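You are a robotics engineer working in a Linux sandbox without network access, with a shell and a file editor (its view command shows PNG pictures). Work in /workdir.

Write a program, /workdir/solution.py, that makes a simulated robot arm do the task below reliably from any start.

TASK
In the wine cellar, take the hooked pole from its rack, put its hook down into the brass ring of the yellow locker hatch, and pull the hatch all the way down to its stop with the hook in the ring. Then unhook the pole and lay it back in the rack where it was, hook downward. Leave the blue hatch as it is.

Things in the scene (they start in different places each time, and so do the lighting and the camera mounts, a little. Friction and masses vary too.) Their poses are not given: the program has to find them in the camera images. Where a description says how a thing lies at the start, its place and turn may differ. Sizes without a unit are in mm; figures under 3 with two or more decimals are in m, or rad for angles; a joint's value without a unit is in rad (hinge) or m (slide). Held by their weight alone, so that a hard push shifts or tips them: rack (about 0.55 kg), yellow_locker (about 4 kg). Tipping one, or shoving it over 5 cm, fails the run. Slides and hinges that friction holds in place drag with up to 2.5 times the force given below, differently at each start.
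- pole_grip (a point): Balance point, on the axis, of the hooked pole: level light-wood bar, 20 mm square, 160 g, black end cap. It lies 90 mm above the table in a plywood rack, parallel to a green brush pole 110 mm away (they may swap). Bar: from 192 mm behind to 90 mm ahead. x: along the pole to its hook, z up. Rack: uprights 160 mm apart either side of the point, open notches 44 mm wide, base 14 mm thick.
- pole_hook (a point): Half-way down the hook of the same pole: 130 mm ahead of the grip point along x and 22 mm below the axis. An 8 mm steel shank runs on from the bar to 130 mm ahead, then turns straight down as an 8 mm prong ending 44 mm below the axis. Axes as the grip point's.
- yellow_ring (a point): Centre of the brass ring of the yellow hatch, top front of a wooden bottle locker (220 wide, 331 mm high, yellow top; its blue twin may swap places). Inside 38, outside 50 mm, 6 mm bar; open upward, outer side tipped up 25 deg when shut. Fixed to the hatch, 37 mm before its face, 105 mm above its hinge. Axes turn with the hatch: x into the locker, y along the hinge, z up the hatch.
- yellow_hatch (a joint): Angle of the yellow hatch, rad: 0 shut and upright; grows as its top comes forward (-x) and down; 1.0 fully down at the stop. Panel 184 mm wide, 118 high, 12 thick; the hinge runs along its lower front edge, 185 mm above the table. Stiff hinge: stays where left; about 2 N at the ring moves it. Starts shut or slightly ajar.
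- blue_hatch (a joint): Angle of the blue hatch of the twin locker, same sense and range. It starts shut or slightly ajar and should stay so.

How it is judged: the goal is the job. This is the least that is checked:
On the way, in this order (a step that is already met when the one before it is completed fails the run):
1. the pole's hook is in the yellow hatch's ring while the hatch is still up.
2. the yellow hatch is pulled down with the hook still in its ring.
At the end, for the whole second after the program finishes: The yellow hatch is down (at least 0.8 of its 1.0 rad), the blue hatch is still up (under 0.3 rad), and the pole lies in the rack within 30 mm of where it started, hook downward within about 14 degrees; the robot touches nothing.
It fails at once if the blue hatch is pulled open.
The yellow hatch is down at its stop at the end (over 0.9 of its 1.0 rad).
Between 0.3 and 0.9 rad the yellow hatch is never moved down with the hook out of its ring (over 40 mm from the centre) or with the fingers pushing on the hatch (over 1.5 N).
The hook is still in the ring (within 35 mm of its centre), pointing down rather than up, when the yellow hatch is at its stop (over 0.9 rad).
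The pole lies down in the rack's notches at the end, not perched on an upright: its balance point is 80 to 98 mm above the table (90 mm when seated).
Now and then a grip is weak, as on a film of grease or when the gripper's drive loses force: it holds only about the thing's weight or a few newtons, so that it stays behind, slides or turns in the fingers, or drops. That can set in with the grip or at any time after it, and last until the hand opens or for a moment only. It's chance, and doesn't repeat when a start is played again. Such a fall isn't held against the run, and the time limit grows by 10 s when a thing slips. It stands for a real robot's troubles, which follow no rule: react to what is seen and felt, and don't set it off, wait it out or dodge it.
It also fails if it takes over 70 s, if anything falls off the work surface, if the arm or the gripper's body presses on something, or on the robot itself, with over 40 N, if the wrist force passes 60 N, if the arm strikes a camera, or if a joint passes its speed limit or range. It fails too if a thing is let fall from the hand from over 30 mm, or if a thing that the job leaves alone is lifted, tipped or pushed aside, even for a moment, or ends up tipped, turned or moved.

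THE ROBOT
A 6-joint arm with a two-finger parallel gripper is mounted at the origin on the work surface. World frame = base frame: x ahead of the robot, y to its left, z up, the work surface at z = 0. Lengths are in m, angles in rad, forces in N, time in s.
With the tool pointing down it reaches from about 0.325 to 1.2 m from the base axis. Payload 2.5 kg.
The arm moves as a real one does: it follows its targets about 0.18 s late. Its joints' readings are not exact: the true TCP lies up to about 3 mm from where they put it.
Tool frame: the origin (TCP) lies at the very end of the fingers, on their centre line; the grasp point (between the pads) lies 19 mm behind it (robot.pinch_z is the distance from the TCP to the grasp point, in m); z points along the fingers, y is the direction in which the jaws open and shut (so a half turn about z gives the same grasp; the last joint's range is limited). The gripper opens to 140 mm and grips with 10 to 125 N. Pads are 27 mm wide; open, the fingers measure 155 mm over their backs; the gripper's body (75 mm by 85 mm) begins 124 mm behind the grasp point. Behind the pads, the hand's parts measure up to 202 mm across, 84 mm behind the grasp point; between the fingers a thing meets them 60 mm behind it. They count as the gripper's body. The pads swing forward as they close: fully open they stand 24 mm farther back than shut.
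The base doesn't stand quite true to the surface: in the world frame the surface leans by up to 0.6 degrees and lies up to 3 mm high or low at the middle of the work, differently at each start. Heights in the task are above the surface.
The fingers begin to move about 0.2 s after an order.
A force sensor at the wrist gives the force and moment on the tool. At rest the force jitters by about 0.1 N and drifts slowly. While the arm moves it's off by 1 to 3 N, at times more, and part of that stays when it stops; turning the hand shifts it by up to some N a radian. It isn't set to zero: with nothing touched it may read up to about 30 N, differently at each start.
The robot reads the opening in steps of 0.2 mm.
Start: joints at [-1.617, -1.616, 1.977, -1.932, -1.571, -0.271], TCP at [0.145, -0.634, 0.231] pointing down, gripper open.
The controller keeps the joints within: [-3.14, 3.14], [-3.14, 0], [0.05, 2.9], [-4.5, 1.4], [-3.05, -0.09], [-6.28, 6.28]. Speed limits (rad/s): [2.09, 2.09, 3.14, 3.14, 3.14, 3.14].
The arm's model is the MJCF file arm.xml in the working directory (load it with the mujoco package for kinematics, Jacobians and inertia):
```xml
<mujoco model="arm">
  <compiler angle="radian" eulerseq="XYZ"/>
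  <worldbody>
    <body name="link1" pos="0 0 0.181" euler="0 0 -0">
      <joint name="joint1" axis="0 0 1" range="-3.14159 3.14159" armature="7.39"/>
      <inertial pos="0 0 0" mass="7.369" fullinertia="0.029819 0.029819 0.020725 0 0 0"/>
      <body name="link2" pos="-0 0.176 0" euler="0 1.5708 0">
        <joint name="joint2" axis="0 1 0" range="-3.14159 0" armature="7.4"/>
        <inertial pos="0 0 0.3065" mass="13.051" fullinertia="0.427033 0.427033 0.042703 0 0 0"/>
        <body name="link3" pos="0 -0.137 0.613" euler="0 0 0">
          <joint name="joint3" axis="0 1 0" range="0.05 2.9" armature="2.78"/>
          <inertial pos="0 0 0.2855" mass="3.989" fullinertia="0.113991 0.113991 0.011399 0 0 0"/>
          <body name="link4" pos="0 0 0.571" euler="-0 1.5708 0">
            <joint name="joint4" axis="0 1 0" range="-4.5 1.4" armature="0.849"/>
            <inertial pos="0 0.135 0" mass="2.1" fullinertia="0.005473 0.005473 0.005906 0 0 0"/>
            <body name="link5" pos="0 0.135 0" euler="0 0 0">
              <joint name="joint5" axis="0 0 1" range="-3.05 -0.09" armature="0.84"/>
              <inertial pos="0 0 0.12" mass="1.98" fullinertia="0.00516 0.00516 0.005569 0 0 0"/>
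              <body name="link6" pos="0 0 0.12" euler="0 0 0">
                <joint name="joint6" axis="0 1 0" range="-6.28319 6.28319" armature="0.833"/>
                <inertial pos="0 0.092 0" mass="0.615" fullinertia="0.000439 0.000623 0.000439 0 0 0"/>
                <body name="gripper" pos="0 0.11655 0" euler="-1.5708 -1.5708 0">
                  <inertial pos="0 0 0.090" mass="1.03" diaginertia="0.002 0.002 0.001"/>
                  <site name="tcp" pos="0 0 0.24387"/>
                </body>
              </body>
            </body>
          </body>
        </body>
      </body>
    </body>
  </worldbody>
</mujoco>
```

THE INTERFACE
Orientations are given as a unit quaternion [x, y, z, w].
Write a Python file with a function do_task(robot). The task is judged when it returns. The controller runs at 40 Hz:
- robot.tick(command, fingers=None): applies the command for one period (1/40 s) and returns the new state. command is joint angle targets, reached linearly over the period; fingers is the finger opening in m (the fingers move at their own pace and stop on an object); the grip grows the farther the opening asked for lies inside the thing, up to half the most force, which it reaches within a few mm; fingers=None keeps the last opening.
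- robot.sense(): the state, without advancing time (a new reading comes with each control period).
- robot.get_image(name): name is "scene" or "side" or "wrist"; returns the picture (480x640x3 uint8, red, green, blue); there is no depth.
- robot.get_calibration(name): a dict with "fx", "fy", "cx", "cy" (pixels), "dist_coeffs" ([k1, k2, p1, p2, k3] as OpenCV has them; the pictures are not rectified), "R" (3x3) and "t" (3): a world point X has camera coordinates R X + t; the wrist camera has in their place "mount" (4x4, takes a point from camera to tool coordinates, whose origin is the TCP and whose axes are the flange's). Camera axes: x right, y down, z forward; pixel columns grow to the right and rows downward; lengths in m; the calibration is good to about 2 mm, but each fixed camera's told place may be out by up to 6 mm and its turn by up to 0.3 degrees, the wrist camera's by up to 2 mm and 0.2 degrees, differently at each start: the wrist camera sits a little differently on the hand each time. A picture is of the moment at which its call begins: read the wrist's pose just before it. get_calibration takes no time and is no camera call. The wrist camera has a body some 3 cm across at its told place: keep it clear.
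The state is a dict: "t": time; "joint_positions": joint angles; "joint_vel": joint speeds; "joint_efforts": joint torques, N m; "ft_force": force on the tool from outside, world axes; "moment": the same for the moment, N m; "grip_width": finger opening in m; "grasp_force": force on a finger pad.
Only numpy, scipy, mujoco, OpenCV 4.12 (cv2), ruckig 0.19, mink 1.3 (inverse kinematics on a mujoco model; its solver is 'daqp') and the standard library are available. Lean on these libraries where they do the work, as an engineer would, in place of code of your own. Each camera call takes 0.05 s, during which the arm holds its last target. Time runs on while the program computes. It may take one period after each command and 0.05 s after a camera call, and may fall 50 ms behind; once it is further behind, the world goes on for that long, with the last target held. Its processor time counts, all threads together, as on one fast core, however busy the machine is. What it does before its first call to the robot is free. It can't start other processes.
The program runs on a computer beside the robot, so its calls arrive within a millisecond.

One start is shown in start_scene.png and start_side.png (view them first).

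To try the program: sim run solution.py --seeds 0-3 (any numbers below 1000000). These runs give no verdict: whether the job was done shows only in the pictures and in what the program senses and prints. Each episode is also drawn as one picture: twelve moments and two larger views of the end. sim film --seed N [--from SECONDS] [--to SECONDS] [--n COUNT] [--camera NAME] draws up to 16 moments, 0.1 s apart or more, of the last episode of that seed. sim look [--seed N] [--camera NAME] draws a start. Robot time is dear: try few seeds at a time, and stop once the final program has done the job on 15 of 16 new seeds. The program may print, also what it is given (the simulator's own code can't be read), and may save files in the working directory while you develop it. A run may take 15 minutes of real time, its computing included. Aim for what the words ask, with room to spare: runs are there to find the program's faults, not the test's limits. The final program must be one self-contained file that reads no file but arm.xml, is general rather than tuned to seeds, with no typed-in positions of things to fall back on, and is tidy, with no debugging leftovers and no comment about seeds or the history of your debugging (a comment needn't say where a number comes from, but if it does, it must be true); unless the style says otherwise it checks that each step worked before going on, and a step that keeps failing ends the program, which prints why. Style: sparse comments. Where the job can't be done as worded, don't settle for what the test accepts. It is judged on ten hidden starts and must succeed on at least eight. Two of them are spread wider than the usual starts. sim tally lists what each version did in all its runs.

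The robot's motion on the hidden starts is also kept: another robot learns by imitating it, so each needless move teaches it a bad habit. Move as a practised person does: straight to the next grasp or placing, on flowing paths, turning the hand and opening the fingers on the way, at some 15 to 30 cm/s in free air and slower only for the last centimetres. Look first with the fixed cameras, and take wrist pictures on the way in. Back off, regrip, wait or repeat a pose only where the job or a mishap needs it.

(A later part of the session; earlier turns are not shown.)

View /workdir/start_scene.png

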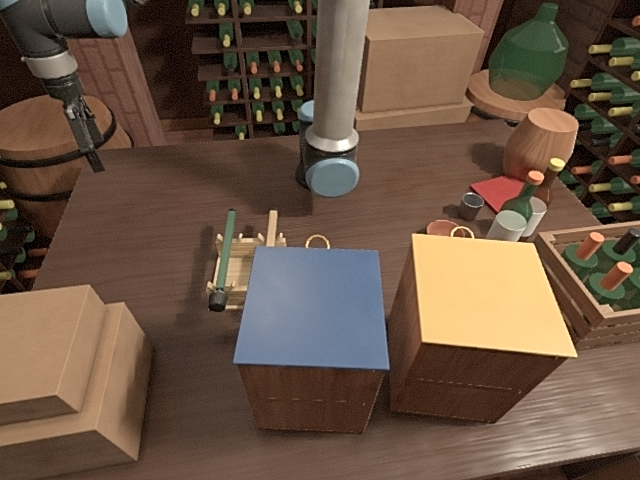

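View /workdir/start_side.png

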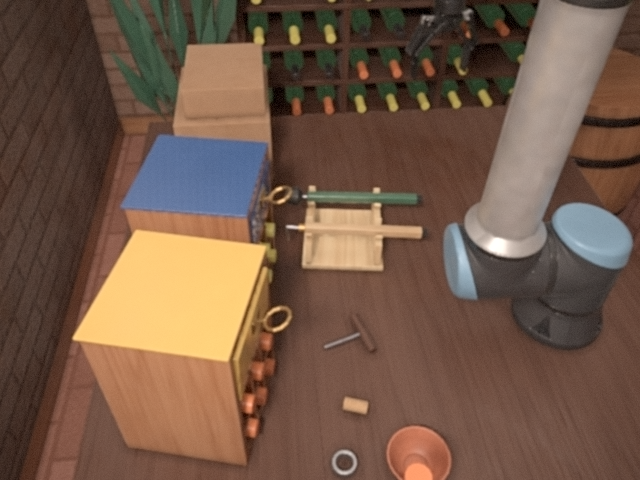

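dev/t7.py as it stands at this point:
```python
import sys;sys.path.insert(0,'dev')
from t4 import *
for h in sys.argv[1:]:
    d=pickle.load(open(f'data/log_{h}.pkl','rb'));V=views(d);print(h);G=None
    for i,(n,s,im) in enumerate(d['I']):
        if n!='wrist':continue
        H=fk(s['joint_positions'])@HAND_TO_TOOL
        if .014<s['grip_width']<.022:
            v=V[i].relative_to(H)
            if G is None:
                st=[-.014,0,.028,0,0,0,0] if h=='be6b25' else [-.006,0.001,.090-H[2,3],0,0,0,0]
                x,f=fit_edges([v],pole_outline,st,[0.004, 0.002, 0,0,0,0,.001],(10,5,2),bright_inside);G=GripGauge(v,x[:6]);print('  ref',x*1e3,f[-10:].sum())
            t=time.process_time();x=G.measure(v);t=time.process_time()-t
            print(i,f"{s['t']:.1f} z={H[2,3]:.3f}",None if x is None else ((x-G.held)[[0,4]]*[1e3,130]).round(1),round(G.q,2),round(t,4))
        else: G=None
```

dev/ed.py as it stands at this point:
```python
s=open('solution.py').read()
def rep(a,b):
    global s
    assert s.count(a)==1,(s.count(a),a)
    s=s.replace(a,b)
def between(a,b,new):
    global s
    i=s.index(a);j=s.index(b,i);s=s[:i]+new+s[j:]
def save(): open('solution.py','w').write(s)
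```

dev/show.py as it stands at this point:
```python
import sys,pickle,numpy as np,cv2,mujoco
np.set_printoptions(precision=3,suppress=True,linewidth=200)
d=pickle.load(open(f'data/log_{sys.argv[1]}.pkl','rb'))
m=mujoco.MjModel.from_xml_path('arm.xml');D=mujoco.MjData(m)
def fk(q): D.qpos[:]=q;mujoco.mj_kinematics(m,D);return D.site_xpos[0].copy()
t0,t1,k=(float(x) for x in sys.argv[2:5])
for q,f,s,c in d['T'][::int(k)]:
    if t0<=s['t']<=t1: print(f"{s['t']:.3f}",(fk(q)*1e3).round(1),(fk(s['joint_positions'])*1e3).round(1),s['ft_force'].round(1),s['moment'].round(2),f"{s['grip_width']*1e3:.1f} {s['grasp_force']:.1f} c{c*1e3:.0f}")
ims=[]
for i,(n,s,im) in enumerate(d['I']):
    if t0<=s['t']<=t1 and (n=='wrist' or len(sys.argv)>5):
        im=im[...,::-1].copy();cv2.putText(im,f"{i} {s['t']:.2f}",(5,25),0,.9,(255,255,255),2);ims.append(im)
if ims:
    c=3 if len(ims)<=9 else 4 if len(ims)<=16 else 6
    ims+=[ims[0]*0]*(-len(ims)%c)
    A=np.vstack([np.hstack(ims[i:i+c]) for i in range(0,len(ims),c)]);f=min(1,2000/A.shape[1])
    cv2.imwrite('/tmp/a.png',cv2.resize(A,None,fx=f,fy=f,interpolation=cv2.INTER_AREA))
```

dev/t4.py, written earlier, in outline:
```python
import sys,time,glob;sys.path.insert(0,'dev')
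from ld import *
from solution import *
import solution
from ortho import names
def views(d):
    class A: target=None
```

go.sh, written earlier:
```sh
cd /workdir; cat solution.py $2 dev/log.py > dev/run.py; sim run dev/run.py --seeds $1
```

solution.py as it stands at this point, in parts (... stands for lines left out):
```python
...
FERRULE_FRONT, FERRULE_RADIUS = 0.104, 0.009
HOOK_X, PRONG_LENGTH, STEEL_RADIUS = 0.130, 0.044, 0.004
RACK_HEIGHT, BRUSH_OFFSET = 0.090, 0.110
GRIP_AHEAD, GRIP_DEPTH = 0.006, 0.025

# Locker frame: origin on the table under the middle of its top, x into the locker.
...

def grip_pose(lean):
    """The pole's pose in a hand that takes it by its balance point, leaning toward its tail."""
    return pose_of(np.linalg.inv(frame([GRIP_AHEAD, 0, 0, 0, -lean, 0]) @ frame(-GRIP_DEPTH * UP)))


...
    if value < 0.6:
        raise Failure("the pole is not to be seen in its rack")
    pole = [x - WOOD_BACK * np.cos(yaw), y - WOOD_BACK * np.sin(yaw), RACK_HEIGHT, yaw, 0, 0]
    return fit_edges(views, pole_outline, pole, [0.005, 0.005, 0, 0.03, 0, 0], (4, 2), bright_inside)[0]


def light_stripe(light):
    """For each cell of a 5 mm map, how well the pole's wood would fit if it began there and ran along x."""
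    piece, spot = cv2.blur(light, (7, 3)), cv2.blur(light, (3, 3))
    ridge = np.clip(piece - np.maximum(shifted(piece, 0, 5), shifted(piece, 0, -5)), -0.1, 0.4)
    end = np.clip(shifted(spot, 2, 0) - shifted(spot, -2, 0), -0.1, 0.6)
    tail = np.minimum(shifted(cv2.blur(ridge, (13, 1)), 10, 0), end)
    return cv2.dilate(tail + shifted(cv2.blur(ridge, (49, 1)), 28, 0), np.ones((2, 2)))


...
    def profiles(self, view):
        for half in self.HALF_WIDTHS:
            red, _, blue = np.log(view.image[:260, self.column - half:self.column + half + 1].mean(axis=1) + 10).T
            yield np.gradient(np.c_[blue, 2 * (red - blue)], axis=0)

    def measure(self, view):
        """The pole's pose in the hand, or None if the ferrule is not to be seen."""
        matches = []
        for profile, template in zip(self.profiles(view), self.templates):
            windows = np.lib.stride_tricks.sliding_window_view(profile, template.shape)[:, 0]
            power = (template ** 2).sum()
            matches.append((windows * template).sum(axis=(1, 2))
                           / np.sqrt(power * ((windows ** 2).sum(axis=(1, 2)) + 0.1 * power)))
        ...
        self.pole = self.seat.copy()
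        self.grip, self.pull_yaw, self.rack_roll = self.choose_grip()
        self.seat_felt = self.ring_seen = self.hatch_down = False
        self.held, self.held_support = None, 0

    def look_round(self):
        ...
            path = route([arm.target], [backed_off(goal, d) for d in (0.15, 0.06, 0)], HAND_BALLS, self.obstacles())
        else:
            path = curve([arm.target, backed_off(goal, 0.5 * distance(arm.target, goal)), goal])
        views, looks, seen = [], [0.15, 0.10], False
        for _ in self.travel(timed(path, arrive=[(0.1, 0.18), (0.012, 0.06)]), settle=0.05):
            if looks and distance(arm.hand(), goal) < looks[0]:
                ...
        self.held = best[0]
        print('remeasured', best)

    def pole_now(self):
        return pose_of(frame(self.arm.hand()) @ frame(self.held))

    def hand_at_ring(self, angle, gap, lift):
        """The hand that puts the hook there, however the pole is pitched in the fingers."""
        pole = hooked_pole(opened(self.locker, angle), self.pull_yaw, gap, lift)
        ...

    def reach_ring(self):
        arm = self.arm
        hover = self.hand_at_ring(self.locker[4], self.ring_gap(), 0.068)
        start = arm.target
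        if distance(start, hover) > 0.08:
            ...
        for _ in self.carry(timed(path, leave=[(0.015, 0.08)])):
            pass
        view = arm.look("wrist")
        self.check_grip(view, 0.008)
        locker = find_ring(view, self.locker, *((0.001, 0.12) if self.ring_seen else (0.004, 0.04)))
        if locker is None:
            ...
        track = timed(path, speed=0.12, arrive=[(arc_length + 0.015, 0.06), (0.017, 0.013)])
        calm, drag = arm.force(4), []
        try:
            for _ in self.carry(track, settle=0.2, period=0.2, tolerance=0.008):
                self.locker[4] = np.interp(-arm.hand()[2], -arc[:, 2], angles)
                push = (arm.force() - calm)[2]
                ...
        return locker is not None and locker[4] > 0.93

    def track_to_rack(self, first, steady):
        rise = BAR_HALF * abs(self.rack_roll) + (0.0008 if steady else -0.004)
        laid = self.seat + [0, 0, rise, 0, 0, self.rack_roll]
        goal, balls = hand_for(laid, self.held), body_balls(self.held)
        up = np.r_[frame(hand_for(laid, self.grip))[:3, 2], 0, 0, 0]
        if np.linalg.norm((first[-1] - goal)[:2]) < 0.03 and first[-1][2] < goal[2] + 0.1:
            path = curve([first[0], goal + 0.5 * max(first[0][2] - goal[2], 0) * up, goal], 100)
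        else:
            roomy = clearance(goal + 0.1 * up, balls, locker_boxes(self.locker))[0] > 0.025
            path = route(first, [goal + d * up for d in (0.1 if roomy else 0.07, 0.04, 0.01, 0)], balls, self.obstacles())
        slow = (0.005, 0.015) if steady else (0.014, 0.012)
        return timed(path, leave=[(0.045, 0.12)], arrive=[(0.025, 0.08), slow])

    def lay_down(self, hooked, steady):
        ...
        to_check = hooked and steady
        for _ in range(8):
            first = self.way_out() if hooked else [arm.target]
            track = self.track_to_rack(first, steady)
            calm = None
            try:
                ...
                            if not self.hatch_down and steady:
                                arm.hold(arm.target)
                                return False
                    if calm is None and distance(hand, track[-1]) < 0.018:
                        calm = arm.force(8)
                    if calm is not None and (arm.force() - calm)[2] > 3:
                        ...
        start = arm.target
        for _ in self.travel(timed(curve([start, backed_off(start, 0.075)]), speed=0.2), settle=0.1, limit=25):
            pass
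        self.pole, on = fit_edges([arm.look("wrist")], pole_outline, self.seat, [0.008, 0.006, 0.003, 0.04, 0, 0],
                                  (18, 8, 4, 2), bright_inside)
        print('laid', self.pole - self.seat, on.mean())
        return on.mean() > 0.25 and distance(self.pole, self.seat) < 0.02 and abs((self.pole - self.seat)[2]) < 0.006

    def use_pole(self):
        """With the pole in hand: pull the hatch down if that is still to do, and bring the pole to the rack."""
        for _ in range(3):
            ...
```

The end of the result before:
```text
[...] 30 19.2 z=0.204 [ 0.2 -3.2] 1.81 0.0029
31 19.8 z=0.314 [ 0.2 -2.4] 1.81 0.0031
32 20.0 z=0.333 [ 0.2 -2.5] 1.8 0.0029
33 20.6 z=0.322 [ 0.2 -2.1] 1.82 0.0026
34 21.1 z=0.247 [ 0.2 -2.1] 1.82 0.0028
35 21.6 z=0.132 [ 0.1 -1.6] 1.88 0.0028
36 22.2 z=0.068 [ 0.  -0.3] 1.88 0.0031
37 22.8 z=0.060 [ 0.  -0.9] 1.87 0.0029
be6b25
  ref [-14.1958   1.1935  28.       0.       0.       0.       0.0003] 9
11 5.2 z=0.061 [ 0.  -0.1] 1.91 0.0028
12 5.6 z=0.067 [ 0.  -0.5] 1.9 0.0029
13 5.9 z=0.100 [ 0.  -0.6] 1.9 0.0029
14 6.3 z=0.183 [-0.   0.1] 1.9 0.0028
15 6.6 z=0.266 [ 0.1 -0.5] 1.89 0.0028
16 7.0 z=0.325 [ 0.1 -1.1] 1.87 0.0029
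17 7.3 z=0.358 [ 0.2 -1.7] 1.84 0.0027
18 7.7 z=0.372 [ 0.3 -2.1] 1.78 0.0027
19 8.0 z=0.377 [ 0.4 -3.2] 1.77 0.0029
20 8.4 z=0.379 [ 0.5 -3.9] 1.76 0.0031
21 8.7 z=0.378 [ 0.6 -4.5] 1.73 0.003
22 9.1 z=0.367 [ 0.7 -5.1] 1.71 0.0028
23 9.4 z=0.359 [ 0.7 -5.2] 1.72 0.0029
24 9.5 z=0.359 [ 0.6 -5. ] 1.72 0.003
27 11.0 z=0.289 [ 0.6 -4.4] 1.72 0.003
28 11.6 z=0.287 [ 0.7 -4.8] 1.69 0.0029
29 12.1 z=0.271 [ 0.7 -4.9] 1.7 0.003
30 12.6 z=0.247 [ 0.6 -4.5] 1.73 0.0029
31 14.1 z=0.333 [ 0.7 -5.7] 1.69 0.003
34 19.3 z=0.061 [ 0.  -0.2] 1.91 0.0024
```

```bash
cd /workdir; cp solution.py /tmp/keep.py; for v in "np.c_[blue]" "np.c_[red - blue]" "np.c_[red, blue]" "np.c_[np.exp(blue)]" "np.c_[np.exp(red),np.exp(blue)]" "np.c_[np.exp(red)-np.exp(blue)]"; do cp /tmp/keep.py solution.py; sed -i "s/np.c_\[blue, 2 \* (red - blue)\]/$v/" solution.py; echo "$v"; python dev/t7.py 42e124 25225f be6b25 | python -c "
import sys,re
o=[];q=[]
for l in sys.stdin:
    m=re.search(r'z=\S+ \[\s*(\S+)\s+(\S+)\s*\] (\S+)',l)
    if m:o.append(float(m[2]));q.append(float(m[3]))
    elif 'None' in l:o.append(99)
print(o[22:],min(q))"; done; cp /tmp/keep.py solution.py
```

```text
np.c_[blue]
[-0.3, -1.1, -1.4, -1.7, -0.4, -1.3, -1.1, -0.6, -1.4, -0.2, 0.1, -0.5, -0.5, -1.1, 0.4, -0.2, -1.0, -3.3, -2.5, -2.7, -2.0, -2.0, -1.7, -0.4, -1.0, -0.0, -0.7, -0.8, 0.1, -0.8, -1.9, -2.8, -3.7, -4.6, -5.3, -6.2, -6.7, -6.6, -6.5, -5.9, -6.4, -6.1, -5.6, -7.6, -0.2] 1.68
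np.c_[red - blue]
[-0.2, -0.4, -1.0, -1.0, -0.3, -0.6, -1.0, -0.6, -0.8, -0.2, 0.2, -0.4, -0.5, -0.9, 0.6, -0.2, -0.6, -3.1, -2.4, -2.3, -2.1, -2.3, -1.4, -0.3, -0.8, -0.1, -0.4, -0.5, 0.2, -0.2, -0.5, -0.8, -0.8, -1.9, -2.6, -3.0, -3.6, -3.9, -3.6, -3.1, -3.4, -3.7, -3.5, -4.0, -0.2] 1.72
np.c_[red, blue]
[-0.3, -1.2, -1.4, -1.7, -0.3, -1.3, -0.8, -0.3, -1.3, -0.2, 0.1, -0.3, -0.2, -0.8, 0.5, -0.2, -1.1, -3.3, -2.4, -2.6, -1.9, -1.9, -1.6, -0.4, -0.9, -0.0, -0.7, -0.8, 0.1, -0.8, -2.0, -3.0, -3.8, -4.7, -5.3, -6.2, -6.6, -6.5, -6.4, -5.9, -6.3, -6.1, -5.7, -7.5, -0.2] 1.71
np.c_[np.exp(blue)]
[-0.4, -1.1, -1.4, -1.8, -0.4, -1.2, -1.1, -0.6, -1.3, -0.3, 0.0, -0.5, -0.6, -1.1, 0.4, -0.3, -1.0, -2.6, -2.0, -2.0, -1.7, -1.7, -1.5, -0.4, -0.9, -0.0, -0.7, -0.8, -0.0, -0.9, -2.0, -2.9, -3.7, -4.7, -5.3, -6.2, -6.7, -6.6, -6.5, -5.8, -6.3, -6.1, -5.6, -7.6, -0.2] 1.71
np.c_[np.exp(red),np.exp(blue)]
[-0.4, -1.4, -1.4, -1.6, -0.3, -1.3, -0.7, -0.2, -1.2, -0.3, 0.0, -0.2, -0.1, -0.6, 0.6, -0.3, -1.1, -2.4, -1.8, -1.8, -1.4, -1.4, -1.3, -0.4, -0.8, -0.0, -0.7, -0.8, 0.0, -0.9, -2.1, -3.1, -4.0, -4.8, -5.4, -6.2, -6.7, -6.5, -6.5, -5.9, -6.3, -6.2, -5.7, -7.5, -0.2] 1.73
np.c_[np.exp(red)-np.exp(blue)]
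[-0.1, -0.4, 1.4, 2.4, -0.0, -0.7, 1.1, 1.8, 0.6, -0.1, 0.5, 1.2, 0.8, -0.1, 0.8, 0.0, -0.0, -37.3, -39.5, -38.5, -39.7, -38.3, 0.9, 1.0, 1.4, -0.1, -0.0, -0.4, 1.4, 1.6, 2.2, 2.7, 3.3, 2.5, 1.2, 0.9, 0.1, -0.1, 0.1, -0.1, 0.1, -0.4, -0.8, 0.8, -0.3] 1.57
```

```bash
cd /workdir; python - <<'E'
import sys;sys.path.insert(0,'dev')
from ed import *
rep("np.gradient(np.c_[blue, 2 * (red - blue)], axis=0)","np.gradient(red - blue)")
rep("sliding_window_view(profile, template.shape)[:, 0]","sliding_window_view(profile, len(template))")
between("            power = (template","        inner =",'''            power = template @ template
            matches.append(windows @ template / np.sqrt(power * ((windows ** 2).sum(axis=1) + 0.1 * power)))
''')
rep("GRIP_AHEAD, GRIP_DEPTH = 0.006, 0.025","GRIP_DEPTH = 0.025")
rep("frame([GRIP_AHEAD, 0","frame([0, 0")
rep('''    return fit_edges(views, pole_outline, pole, [0.005, 0.005, 0, 0.03, 0, 0], (4, 2), bright_inside)[0]
''','''    return fit_edges(views, pole_outline, pole, [0.005, 0.005, 0, 0.03, 0, 0], (4, 2), bright_inside)[0]


def refine_pole(views, pole, height_sigma):
    """A lying pole's pose corrected from wrist pictures, or None if it is not about there."""
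    pose, on = fit_edges(views, pole_outline, [*pole, 0.0005], [0.006, 0.006, height_sigma, 0.03, 0, 0, 0.002],
                         (16, 8, 4, 2), bright_inside)
    print('refine', pose[:6] - pole, on.mean(), on[-20:-10].sum(), on[-10:].sum())
    return pose[:6] if on.mean() > 0.35 else None
''')
between("        views, looks, seen =","    def pole_now",'''        views, looks = [], [0.15, 0.10]
        for _ in self.travel(timed(path, arrive=[(0.1, 0.18), (0.012, 0.06)]), settle=0.05):
            if looks and distance(arm.hand(), goal) < looks[0]:
                looks.pop(0)
                views.append(arm.look("wrist"))
                pole = refine_pole(views, self.pole, 0 if self.seat_felt else 0.002)
                if pole is not None:
                    self.pole = pole
                    arm.steer(hand_for(pole, self.grip))
        arm.fingers = SHUT
        for _ in range(round(1.0 / DT)):
            arm.tick()
            if arm.state["grip_width"] < 2.3 * BAR_HALF:
                break
        arm.wait(0.1)
        if not 1.4 * BAR_HALF < arm.state["grip_width"] < 2.3 * BAR_HALF:
            raise Lost

        view = self.in_hand(arm.look("wrist"))
        expected = pose_of(np.linalg.inv(frame(arm.hand())) @ frame(self.pole)) * [1, 0, 1, 0, 1, 0]
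        self.held = fit_edges([view], pole_outline, [*expected, 0.0005], [0.003, 0.002, 0, 0, 0, 0, 0.001],
                              (8, 4, 2), bright_inside)[0][:6]
        self.gauge, self.first_held = GripGauge(view, self.held), self.held
        print('held', self.held, expected, arm.state["grip_width"], arm.state["grasp_force"])
        if not self.seat_felt:
            self.seat, self.seat_felt = pose_of(frame(arm.hand()) @ frame(self.held)), True

    def in_hand(self, view):
        return view.relative_to(frame(self.arm.hand()))

    def check_grip(self, view, tolerance):
        held = self.gauge.measure(self.in_hand(view))
        print(f"  {self.arm.state['t']:.2f}", None if held is None else ((held - self.held)[[0, 4]] * [1e3, 130]).round(1), round(self.gauge.q, 2), round(self.arm.state['grasp_force']), end=';')
        if held is None or abs(held[0] - self.held[0]) > 0.003 or abs(held[4] - self.held[4]) * HOOK_X > tolerance:
            raise Slipped

    def carry(self, track, settle=0.0, period=0.5, tolerance=0.011):
        """Follow a track with the pole, watching the grip."""
        arm = self.arm
        looked = arm.state["t"]
        for _ in self.travel(track, settle):
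            if arm.state["grip_width"] < BAR_HALF:
                raise Lost
            if self.gauge and arm.state["t"] - looked > period and arm.index < len(arm.track) - 8:
                self.check_grip(arm.look("wrist"), tolerance)
                looked = arm.state["t"]
            yield

    def remeasure_grip(self):
        """After a slip, stop and find how the pole now lies in the fingers."""
        arm = self.arm
        arm.hold(arm.target)
        arm.wait(0.15)
        held = self.gauge.measure(self.in_hand(arm.look("wrist")))
        if arm.state["grip_width"] < BAR_HALF:
            raise Lost
        if held is None:
            self.gauge = None
        else:
            self.held = held
        print('remeasured', held)

''')
between("    def pole_now","    def hand_at_ring","")
rep("self.check_grip(view, 0.008)","self.check_grip(view, 0.011)\n        self.gauge = GripGauge(self.in_hand(view), self.held)")
rep("period=0.2, tolerance=0.008","period=0.2, tolerance=0.007")
rep("self.ring_gap(), 0.068)","self.ring_gap() + 0.003, 0.075)")
rep("self.held, self.held_support = None, 0","self.held = self.first_held = self.gauge = None")
between("        rise = BAR_HALF","        up = np.r_",'''        # After a slip the pole will touch early, by an amount that is only roughly known.
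        early = HOOK_X * abs(self.held[4] - self.first_held[4]) if self.gauge else 0.04
        rise = BAR_HALF * abs(self.rack_roll) + (0.0008 if steady else -0.005)
        laid = self.seat + [0, 0, rise, 0, 0, self.rack_roll]
        goal, balls = hand_for(laid, np.r_[self.held[0], self.first_held[1:]]), body_balls(self.held)
''')
rep("(0.014, 0.012)","(0.012 + early, 0.015)")
rep("arrive=[(0.025, 0.08), slow])","arrive=[(slow[0] + 0.02, 0.08), slow]), slow[0] + 0.015")
rep("track = self.track_to_rack","track, feel_from = self.track_to_rack")
rep("track[-1]) < 0.018","track[-1]) < feel_from")
between("        self.pole, on = fit_edges([arm","    def use_pole",'''        self.pole = refine_pole([arm.look("wrist")], self.seat, 0)
        return self.pole is not None and distance(self.pole, self.seat) < 0.02

''')
save()
E
time bash dev/go.sh 0-1
```

```text
seed 0: ran (15.97 s, 0.22 s of it while the program computed)
  peaks (forces smoothed over 0.04 s; joint_speed as a share of its limit): {'wrist_N': 10.6, 'joint_speed': 0.32}
  printed:
    refine [ 0.0008 -0.0008  0.0022 -0.0201  0.      0.    ] 0.9357142857142857 10 6
    refine [ 0.0003 -0.0005  0.0005  0.0005  0.      0.    ] 0.8178571428571428 0 8
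    held [ 0.      0.0018  0.0245 -0.      0.0003  0.    ] [-0.0001  0.      0.0245 -0.      0.0003  0.    ] 0.018128 61.821162700653076
      4.17 [-0. -0.] 1.9 61;  4.72 [ 0.  -0.3] 1.89 61;  5.28 [ 0.1 -1.1] 1.69 61;  5.83 [ 0.1 -1.9] 1.62 61;  6.25 [ 0.1 -1.4] 1.59 61;evidence 0.71388054
    ring [ 0.7715 -0.2     0.0023 -0.5579  0.1418] [-0.0006 -0.0012 -0.0013  0.     -0.0682]
      6.47 [-0.  -0.1] 1.9 61;  6.70 [ 0.  -0.6] 1.9 61;  6.92 [ 0.  -0.6] 1.89 61;  7.15 [ 0.  -0.3] 1.89 61;  7.40 [-0.  -0.1] 1.89 61;  7.65 [ 0.  -0.5] 1.89 61;  7.90 [ 0.  -0.7] 1.87 61;  8.15 [ 0.  -0.8] 1.87 61;  8.40 [-0.  -0.3] 1.89 61;  8.65 [-0.  -0.2] 1.88 61;  8.90 [-0.  -0.3] 1.88 61;  9.15 [ 0.  -0.5] 1.87 61;  9.40 [-0.  -0.2] 1.88 61;  9.65 [ 0.  -1.2] 1.87 61;stop 1.0044060886178725 5.450999345713562 0.8597968986651168
      10.28 [-0.   0.1] 1.89 61;evidence 0.6015625
    hatch [ 0.773  -0.1998  0.0023 -0.5579  0.9741]
      10.82 [ 0.  -0.5] 1.89 61;  11.38 [ 0.  -0.2] 1.85 61;  11.93 [ 0.  -0.5] 1.73 61;  12.47 [-0.   0.5] 1.6 61;  13.03 [-0.1  0.6] 1.61 61;refine [-0.0003  0.0002  0.     -0.0003  0.      0.    ] 0.8357142857142857 0 7
    log 42e124
seed 1: ran (16.12 s, 0.19 s of it while the program computed)
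  peaks (forces smoothed over 0.04 s; joint_speed as a share of its limit): {'wrist_N': 10.74, 'joint_speed': 0.32}
  printed:
    refine [ 0.0006  0.0019  0.0022 -0.0082  0.      0.    ] 1.0 10 10
    refine [-0.0001 -0.0003  0.0002 -0.0007  0.      0.    ] 0.8321428571428572 0 9
    held [-0.0001  0.0026  0.0245 -0.      0.0006  0.    ] [-0.0003  0.      0.0245 -0.      0.0006  0.    ] 0.017922 61.89826726913452
      4.67 [-0.  -0.1] 1.9 61;  5.22 [ 0.1 -2.8] 1.76 61;  5.77 [ 0.1 -2.2] 1.75 61;  6.32 [ 0.1 -2.1] 1.7 61;  6.62 [ 0.1 -2.7] 1.69 61;evidence 0.29543346
    ring [ 0.6747  0.1563 -0.0001  0.2069  0.0473] [-0.001   0.0042  0.0001  0.      0.0023]
      6.84 [ 0.  -0.5] 1.91 61;  7.09 [ 0.  -0.5] 1.9 61;  7.34 [ 0.  -0.4] 1.9 61;  7.59 [ 0.  -0.5] 1.89 61;  7.84 [ 0.  -0.2] 1.89 61;  8.07 [ 0.  -1.2] 1.86 61;  8.32 [ 0.  -1.3] 1.84 61;  8.57 [ 0.  -1.5] 1.84 61;  8.82 [ 0.  -1.2] 1.84 61;  9.07 [-0. -1.] 1.85 61;  9.32 [-0.1 -0.8] 1.81 61;  9.57 [-0.1 -1. ] 1.78 61;  9.82 [-0.  -1.1] 1.86 61;  10.07 [-0.1 -1.1] 1.81 61;stop 0.9897897899967637 8.4651257621074 4.137444757118963
      10.72 [ 0.  -0.6] 1.88 61;evidence 0.52819455
    hatch [ 0.6711  0.1558 -0.0001  0.2069  1.0511]
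      11.27 [ 0.  -0.7] 1.87 61;  11.82 [ 0.  -0.4] 1.9 61;  12.37 [0.  0.3] 1.88 61;  12.92 [-0.   1.4] 1.69 61;refine [-0.0002  0.0007  0.      0.0024  0.      0.    ] 0.7785714285714286 0 7
    log 25225f
seed 0 drawn, picture: /workdir/pics/film_20_0.png
seed 1 drawn, picture: /workdir/pics/film_20_1.png
2 run

real	2m0.788s
user	0m0.035s
sys	0m0.018s
```

View /workdir/pics/film_20_1.png

```bash
cd /workdir; python dev/show.py 25225f 6.3 11.2 2; python dev/show.py 25225f 12.5 16 3; cat > dev/t9.py <<'E'
import sys;sys.path.insert(0,'dev')
from t4 import *
r=[]
for h,ts in (('42e124',(6.25,7.65,9.65,10.5)),('25225f',(6.62,7.84,10.07,10.9))):
    d=pickle.load(open(f'data/log_{h}.pkl','rb'))
    r.append(np.hstack([cv2.resize(min(d['I'],key=lambda e:abs(e[1]['t']-t+.03))[2][:150,230:390],None,fx=3,fy=3,interpolation=cv2.INTER_CUBIC) for t in ts]))
cv2.imwrite('/tmp/b.png',np.vstack(r)[...,::-1])
E
python dev/t9.py
```

View /tmp/b.png

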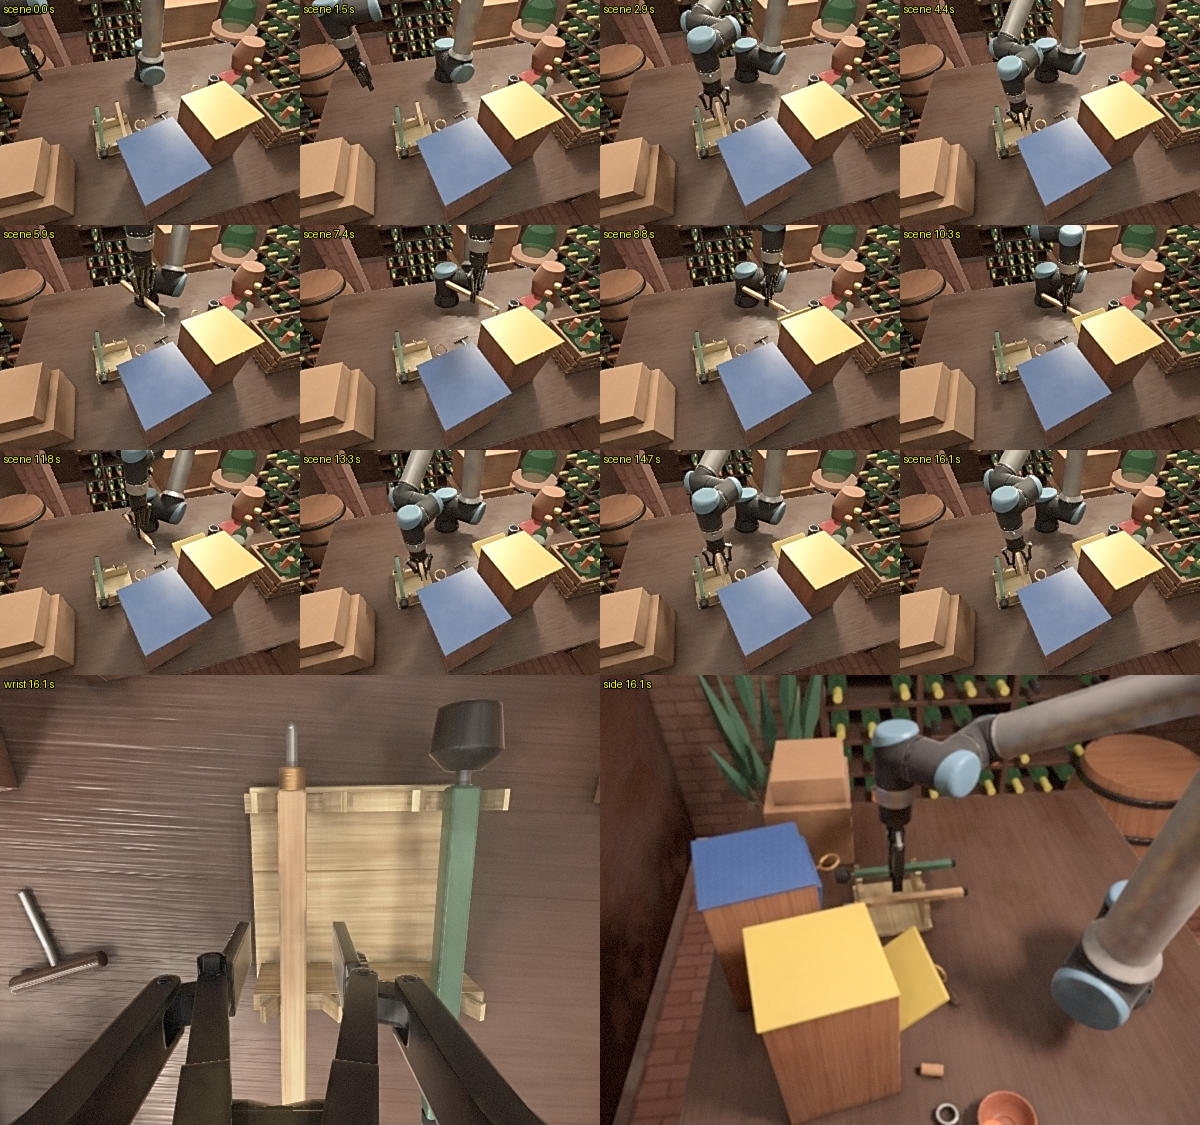

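```text
6.317 [425.2  37.9 364.4] [432.3  -0.2 365.6] [ 0.7 -4.  -4.6] [ 0.07  0.06 -0.07] 17.9 60.9 c0
6.417 [424.3  43.2 359.8] [428.9  19.6 365.6] [ 1.1 -3.3 -3.8] [ 0.13  0.06 -0.08] 17.9 60.9 c0
6.467 [424.1  44.7 356.8] [427.6  26.9 364.4] [ 1.1 -3.8 -4.8] [ 0.15  0.07 -0.09] 17.9 60.9 c0
6.517 [424.   45.2 354.8] [426.5  32.7 362.5] [ 1.  -4.  -4.5] [ 0.14  0.06 -0.08] 17.9 60.9 c0
6.567 [424.   45.2 354. ] [425.6  37.  360.4] [ 0.9 -3.3 -4.9] [ 0.12  0.06 -0.08] 17.9 60.9 c1
6.617 [424.   45.3 353.8] [425.   39.9 358.4] [ 1.  -3.8 -5.3] [ 0.08  0.06 -0.08] 17.9 60.9 c1
6.717 [423.9  45.3 353.3] [424.3  43.1 355.7] [ 0.7 -4.8 -4.8] [ 0.02  0.05 -0.08] 17.9 60.9 c1
6.767 [423.7  45.5 352.1] [424.2  43.9 354.9] [ 1.  -4.8 -4.6] [ 0.    0.03 -0.08] 17.9 60.9 c0
6.817 [423.3  45.8 349.7] [424.   44.5 354.1] [ 1.2 -4.5 -4.9] [-0.01  0.03 -0.08] 17.9 60.9 c0
6.917 [422.   47.  340.3] [423.6  45.3 351.1] [ 0.8 -4.4 -4.9] [-0.02  0.04 -0.08] 17.9 60.9 c8
6.967 [421.2  47.6 334.5] [423.3  45.7 348.7] [ 1.1 -4.5 -3.5] [-0.04  0.01 -0.08] 17.9 60.9 c0
7.017 [420.6  48.1 328.6] [422.8  46.2 345.2] [ 1.3 -5.  -4.1] [-0.04  0.02 -0.09] 17.9 60.9 c0
7.067 [420.1  48.5 322.6] [422.2  46.7 340.8] [ 1.3 -5.3 -4.3] [-0.03  0.04 -0.09] 17.9 60.9 c1
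7.167 [419.9  48.8 310.6] [421.1  47.7 330.4] [ 0.6 -4.  -5.6] [-0.02  0.07 -0.08] 17.9 60.9 c8
7.217 [419.9  48.8 304.6] [420.7  48.  325. ] [ 1.1 -4.6 -4.8] [-0.02  0.05 -0.09] 17.9 60.9 c0
7.267 [419.8  48.8 298.9] [420.5  48.3 319.4] [ 1.  -5.3 -4.8] [-0.03  0.04 -0.08] 17.9 60.9 c2
7.317 [419.7  48.7 294.2] [420.3  48.4 313.6] [ 0.7 -5.1 -4.7] [-0.03  0.03 -0.08] 17.9 60.9 c0
7.417 [417.5  48.3 288.4] [419.8  48.6 302.7] [ 1.  -4.8 -5.6] [-0.03  0.02 -0.07] 17.9 60.9 c8
7.467 [415.1  47.8 287.1] [419.2  48.5 298.4] [ 1.4 -4.8 -4.9] [-0.02 -0.01 -0.08] 17.9 60.9 c0
7.517 [412.3  47.2 286.7] [418.3  48.4 294.8] [ 1.2 -4.6 -4.9] [-0.02 -0.04 -0.08] 17.9 60.9 c1
7.567 [409.4  46.6 286.3] [416.7  48.1 292. ] [ 1.1 -4.8 -5.4] [-0.02 -0.02 -0.08] 17.9 60.9 c0
7.667 [404.   45.4 284.2] [412.5  47.3 288.5] [ 1.2 -5.3 -5.1] [-0.02  0.05 -0.08] 17.9 60.9 c12
7.717 [401.5  44.9 282.6] [410.2  46.8 287.2] [ 1.5 -4.7 -4.3] [-0.02  0.01 -0.08] 17.9 60.9 c0
7.767 [399.1  44.4 280.9] [407.8  46.2 286. ] [ 1.4 -5.  -4. ] [-0.03  0.02 -0.08] 17.9 60.9 c1
7.817 [396.8  43.9 279. ] [405.3  45.7 284.6] [ 2.2 -4.5 -4.3] [ 0.05 -0.57 -0.15] 17.9 60.9 c0
7.917 [392.6  43.1 274.8] [400.7  44.6 281.5] [ 2.7 -5.4 -3.8] [-0.05 -0.79 -0.29] 17.9 61.0 c16
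7.967 [390.7  42.6 272.6] [398.5  44.2 279.8] [ 3.4 -5.2 -2.4] [-0.02 -0.74 -0.25] 17.9 61.2 c0
8.017 [388.7  42.2 270.3] [396.4  43.7 278. ] [ 2.  -5.1 -0.9] [-0.01 -0.58 -0.21] 17.9 61.3 c2
8.067 [385.9  41.6 266.9] [394.3  43.2 276. ] [ 0.3 -4.8  0.5] [ 0.05 -0.37 -0.14] 17.9 61.5 c0
8.167 [383.2  41.1 263.3] [390.2  42.4 271.8] [ 0.8 -5.5  0.6] [ 0.09 -0.22 -0.1 ] 17.9 61.6 c0
8.217 [381.4  40.7 261. ] [388.3  42.  269.6] [ 0.6 -4.9 -0.4] [ 0.07 -0.2  -0.1 ] 17.9 61.6 c0
8.267 [379.6  40.3 258.6] [386.4  41.6 267.3] [-0.1 -5.3 -0.2] [ 0.09 -0.16 -0.09] 17.9 61.5 c0
8.317 [377.1  39.8 254.9] [384.5  41.2 264.9] [ 0.1 -5.5 -0.4] [ 0.11 -0.13 -0.08] 17.9 61.4 c0
8.417 [374.6  39.3 251.1] [380.9  40.5 260. ] [ 0.5 -4.8 -0.6] [ 0.12 -0.09 -0.06] 17.9 61.4 c0
8.467 [373.1  38.9 248.6] [379.2  40.1 257.7] [ 0.4 -4.9 -1.2] [ 0.12 -0.08 -0.06] 17.9 61.4 c1
8.517 [371.5  38.6 246. ] [377.5  39.8 255.2] [ 0.1 -4.8 -1.2] [ 0.11 -0.06 -0.06] 17.9 61.3 c0
8.567 [369.4  38.2 242.1] [375.8  39.4 252.7] [ 0.4 -4.9 -1.6] [ 0.12 -0.05 -0.06] 17.9 61.3 c0
8.667 [367.4  37.8 238.1] [372.6  38.8 247.5] [ 0.2 -4.8 -1.9] [ 0.11 -0.03 -0.05] 17.9 61.3 c0
8.717 [366.2  37.5 235.4] [371.2  38.5 245. ] [ 0.4 -4.9 -2.1] [ 0.12 -0.03 -0.05] 17.9 61.3 c0
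8.767 [365.   37.3 232.6] [369.8  38.2 242.4] [ 0.8 -4.6 -2.1] [ 0.11 -0.02 -0.05] 17.9 61.3 c0
8.817 [363.4  36.9 228.4] [368.5  37.9 239.7] [ 0.6 -5.  -2. ] [ 0.12 -0.01 -0.05] 17.9 61.3 c0
8.917 [362.   36.6 224.2] [365.9  37.4 234.1] [-0.1 -4.6 -2.5] [ 0.11  0.01 -0.05] 17.9 61.2 c1
8.967 [361.1  36.4 221.3] [364.8  37.2 231.4] [ 0.4 -4.9 -2.7] [ 0.1   0.01 -0.05] 17.9 61.2 c1
9.017 [360.1  36.2 218.5] [363.8  36.9 228.6] [ 0.6 -5.2 -3. ] [ 0.09  0.02 -0.05] 17.9 61.2 c0
9.067 [358.6  35.9 214.3] [362.8  36.7 225.8] [ 0.9 -4.8 -2.6] [ 0.11  0.01 -0.05] 17.9 61.2 c0
9.167 [357.1  35.6 210. ] [360.6  36.3 220. ] [-2.2 -6.2 -1.2] [-0.26  0.88 -0.  ] 17.9 61.3 c1
9.217 [356.2  35.4 207.2] [359.6  36.  217.3] [-3.5 -6.4 -0.3] [-0.4   1.31  0.04] 17.9 61.4 c1
9.267 [355.3  35.2 204.3] [358.6  35.8 214.5] [-4.7 -6.6 -0.9] [-0.55  1.63  0.06] 17.9 61.4 c0
9.317 [354.1  35.  200. ] [357.6  35.6 211.6] [-5.3 -6.9 -0.6] [-0.65  1.85  0.07] 17.9 61.4 c1
9.417 [353.   34.7 195.6] [355.6  35.2 205.8] [-5.8 -7.7 -1.1] [-0.85  2.    0.04] 17.9 61.4 c0
9.467 [352.4  34.6 192.7] [354.8  35.  203. ] [-5.8 -7.8 -1.1] [-0.89  2.09  0.04] 17.9 61.4 c1
9.517 [351.9  34.5 190.1] [354.   34.8 200.1] [-5.9 -8.  -1.1] [-0.95  2.08  0.03] 17.9 61.4 c0
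9.567 [351.5  34.4 187.8] [353.3  34.7 197.2] [-5.4 -7.9 -1.3] [-1.    2.02  0.  ] 17.9 61.3 c0
9.667 [351.4  34.4 186.8] [352.2  34.5 192.2] [-4.1 -8.  -2.3] [-0.96  1.7  -0.04] 17.9 61.2 c1
9.717 [351.3  34.4 186.1] [351.8  34.4 190.4] [-3.9 -7.5 -2.4] [-0.89  1.56 -0.04] 17.9 61.2 c0
9.767 [351.2  34.4 185.5] [351.6  34.4 189. ] [-3.9 -7.5 -2.2] [-0.86  1.48 -0.05] 17.9 61.2 c0
9.817 [351.   34.3 184.5] [351.3  34.3 187.9] [-3.6 -7.4 -2.4] [-0.82  1.42 -0.05] 17.9 61.2 c1
9.917 [350.9  34.3 183.5] [351.1  34.3 186. ] [-3.6 -7.2 -3. ] [-0.77  1.33 -0.05] 17.9 61.2 c2
9.967 [350.8  34.3 182.9] [351.   34.3 185.3] [-3.5 -7.3 -3.3] [-0.74  1.31 -0.05] 17.9 61.2 c0
10.017 [350.8  34.3 182.3] [350.9  34.2 184.6] [-3.3 -7.  -2.8] [-0.72  1.29 -0.05] 17.9 61.2 c1
10.067 [350.7  34.2 181.3] [350.8  34.2 183.9] [-3.6 -7.  -0.4] [-0.53  1.28  0.  ] 17.9 61.3 c0
10.167 [350.6  34.2 180.3] [350.9  34.1 182.9] [-5.2 -7.3  4. ] [-0.36  1.44  0.07] 17.9 61.8 c0
10.217 [350.9  34.1 183.1] [350.9  34.1 182.5] [-5.2 -7.7  3.7] [-0.41  1.5   0.05] 17.9 61.9 c0
10.267 [351.   34.1 184.2] [350.9  34.  182.5] [-4.9 -7.4  3.5] [-0.32  1.42  0.08] 17.9 61.9 c0
10.317 [351.1  34.2 186.8] [350.8  34.1 182.9] [-4.2 -7.2  1.7] [-0.33  1.35  0.06] 17.9 61.8 c0
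10.367 [351.3  34.3 191.1] [350.8  34.1 183.7] [-2.6 -6.7 -1.6] [-0.37  1.06  0.  ] 17.9 61.4 c0
10.417 [351.5  34.4 196.6] [350.8  34.2 185.2] [-0.8 -6.1 -6.1] [-0.52  0.74 -0.1 ] 17.9 60.9 c0
10.467 [351.7  34.4 202.5] [350.9  34.3 187.7] [ 1.4 -4.6 -5.4] [-0.02  0.05 -0.08] 17.9 60.9 c1
10.517 [351.8  34.5 208.5] [351.1  34.4 191.4] [ 1.5 -5.1 -5.6] [-0.03  0.03 -0.07] 17.9 60.9 c0
10.567 [351.8  34.5 214.5] [351.3  34.4 195.8] [ 1.1 -4.6 -5.8] [-0.03  0.03 -0.08] 17.9 60.9 c0
10.617 [351.8  34.5 220.5] [351.5  34.4 200.8] [ 1.8 -4.9 -5.6] [-0.05  0.03 -0.08] 17.9 60.9 c2
10.667 [351.8  34.5 226.7] [351.6  34.4 206.2] [ 0.8 -4.7 -5. ] [-0.03  0.03 -0.08] 17.9 60.9 c0
10.717 [351.8  34.5 237.3] [351.7  34.4 211.8] [ 1.  -5.1 -4.9] [-0.04  0.02 -0.09] 17.9 60.9 c1
10.817 [351.8  34.4 247.7] [351.9  34.4 224.2] [ 0.8 -4.1 -5.2] [-0.03  0.03 -0.08] 17.9 60.9 c1
10.867 [351.6  33.7 253. ] [351.9  34.4 230.5] [ 0.6 -4.5 -4.7] [-0.02  0.03 -0.08] 17.9 60.9 c1
10.917 [351.2  31.8 257.1] [351.9  34.2 236.9] [ 1.4 -4.1 -4.3] [ 0.01  0.03 -0.07] 17.9 60.9 c0
10.967 [349.9  25.4 262. ] [351.8  33.7 242.8] [ 1.4 -3.7 -3.7] [ 0.08  0.   -0.08] 17.9 60.9 c0
11.067 [347.7  14.5 265.2] [351.1  30.  252.8] [ 0.9 -3.3 -4.1] [ 0.17 -0.   -0.08] 17.9 60.9 c1
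11.117 [345.7   4.9 266.1] [350.4  26.4 256.6] [ 1.6 -3.6 -4.3] [ 0.17  0.01 -0.08] 17.9 60.9 c1
11.167 [343.4  -6.3 266.1] [349.4  21.1 259.6] [ 1.3 -3.7 -4. ] [ 0.17 -0.   -0.08] 17.9 60.9 c0
12.542 [ 501.4 -239.4  129.4] [ 493.6 -231.5  156.5] [ 2.2 -6.2 -4. ] [-0.15 -0.09 -0.09] 17.9 61.0 c2
12.617 [ 501.4 -239.4  114.9] [ 497.5 -235.4  145.2] [ 2.6 -5.8 -3.8] [-0.1  -0.06 -0.08] 17.9 61.0 c0
12.692 [ 501.4 -239.5  102.5] [ 499.5 -237.5  132.5] [ 1.7 -5.8 -4.2] [-0.08 -0.02 -0.08] 17.9 61.0 c1
12.767 [ 501.4 -239.5   93.9] [ 500.6 -238.6  119.8] [ 1.3 -6.2 -4.7] [-0.04  0.01 -0.09] 17.9 61.0 c0
12.842 [ 501.4 -239.5   87.5] [ 501.  -239.   108.5] [ 2.3 -5.3 -5.1] [-0.03  0.02 -0.08] 17.9 61.0 c1
12.917 [ 501.4 -239.5   79.5] [ 501.2 -239.2   99.1] [ 2.4 -5.4 -4.7] [-0.02  0.04 -0.09] 17.9 61.0 c0
13.042 [ 501.4 -239.5   73.8] [ 501.3 -239.4   86.8] [ 1.6 -5.4 -4.5] [-0.01  0.03 -0.08] 17.9 61.0 c0
13.117 [ 501.4 -239.5   72.1] [ 501.3 -239.4   81.1] [ 1.7 -5.  -5.1] [-0.01  0.03 -0.09] 17.9 61.0 c1
13.192 [ 501.4 -239.5   71. ] [ 501.3 -239.3   77. ] [ 1.4 -5.4 -5. ] [-0.01  0.04 -0.09] 17.9 61.0 c0
13.267 [ 501.4 -239.5   69.9] [ 501.3 -239.3   74.1] [ 2.2 -5.  -4.9] [-0.01  0.03 -0.07] 17.9 61.0 c0
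13.342 [ 501.4 -239.5   69.1] [ 501.3 -239.4   72.2] [ 2.2 -5.4 -4.9] [-0.01  0.04 -0.08] 17.9 61.0 c0
13.417 [ 501.4 -239.5   68.8] [ 501.3 -239.4   70.7] [ 1.8 -5.6 -4.7] [-0.01  0.03 -0.08] 17.9 61.0 c0
13.492 [ 501.4 -239.5   68.7] [ 501.3 -239.4   69.8] [ 1.8 -5.3 -4.6] [-0.01  0.03 -0.08] 17.9 61.0 c0
13.567 [ 501.4 -239.5   68.7] [ 501.3 -239.4   69.2] [ 2.  -5.4 -4.6] [-0.01  0.04 -0.08] 17.9 61.0 c1
13.642 [ 501.4 -239.5   68.7] [ 501.3 -239.4   68.9] [ 2.  -5.4 -4.8] [-0.01  0.04 -0.07] 17.9 61.0 c0
13.717 [ 501.4 -239.5   68.7] [ 501.3 -239.4   68.8] [ 1.8 -5.4 -4.8] [-0.01  0.04 -0.07] 17.9 61.0 c0
13.792 [ 501.4 -239.5   68.7] [ 501.3 -239.4   68.7] [ 2.1 -5.2 -4.8] [-0.01  0.04 -0.07] 17.9 61.0 c0
13.867 [ 501.4 -239.5   68.7] [ 501.3 -239.4   68.7] [ 2.1 -5.2 -3.5] [-0.01  0.04 -0.08] 28.0 0.0 c0
13.942 [ 501.4 -239.5   69. ] [ 501.4 -239.5   68.7] [ 1.9 -5.2 -3.5] [-0.    0.05 -0.08] 46.6 0.0 c0
14.017 [ 501.4 -239.5   71.1] [ 501.4 -239.5   68.8] [ 2.  -5.3 -3.8] [-0.01  0.04 -0.08] 50.1 0.0 c0
14.092 [ 501.4 -239.5   77. ] [ 501.3 -239.4   69.7] [ 2.  -5.1 -3.9] [-0.01  0.04 -0.08] 50.1 0.0 c0
14.167 [ 501.4 -239.5   86.9] [ 501.3 -239.4   72.5] [ 2.1 -5.3 -3.5] [-0.    0.04 -0.08] 50.1 0.0 c0
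14.242 [ 501.4 -239.5  100.2] [ 501.2 -239.3   78. ] [ 1.8 -5.4 -3.9] [-0.    0.04 -0.08] 50.1 0.0 c0
14.317 [ 501.4 -239.5  114.9] [ 501.3 -239.4   86.8] [ 1.6 -5.2 -4.3] [-0.01  0.04 -0.08] 50.1 0.0 c0
14.392 [ 501.4 -239.4  127.7] [ 501.4 -239.5   98.1] [ 1.5 -5.7 -3.4] [-0.01  0.04 -0.09] 50.1 0.0 c0
14.467 [ 501.4 -239.4  136.8] [ 501.6 -239.7  110.3] [ 1.7 -4.5 -3.6] [-0.01  0.04 -0.08] 50.1 0.0 c0
14.542 [ 501.4 -239.4  141.9] [ 501.7 -239.8  121.6] [ 1.9 -4.9 -2.9] [-0.01  0.04 -0.08] 50.1 0.0 c0
14.617 [ 501.4 -239.4  143.6] [ 501.8 -239.8  130.6] [ 1.9 -5.1 -2.8] [-0.01  0.04 -0.08] 50.1 0.0 c1
14.692 [ 501.4 -239.4  143.7] [ 501.7 -239.8  136.7] [ 2.  -5.5 -2.7] [-0.01  0.04 -0.08] 50.1 0.0 c0
14.767 [ 501.4 -239.4  143.7] [ 501.6 -239.7  140.1] [ 1.9 -5.4 -3.3] [-0.    0.05 -0.08] 50.1 0.0 c0
```

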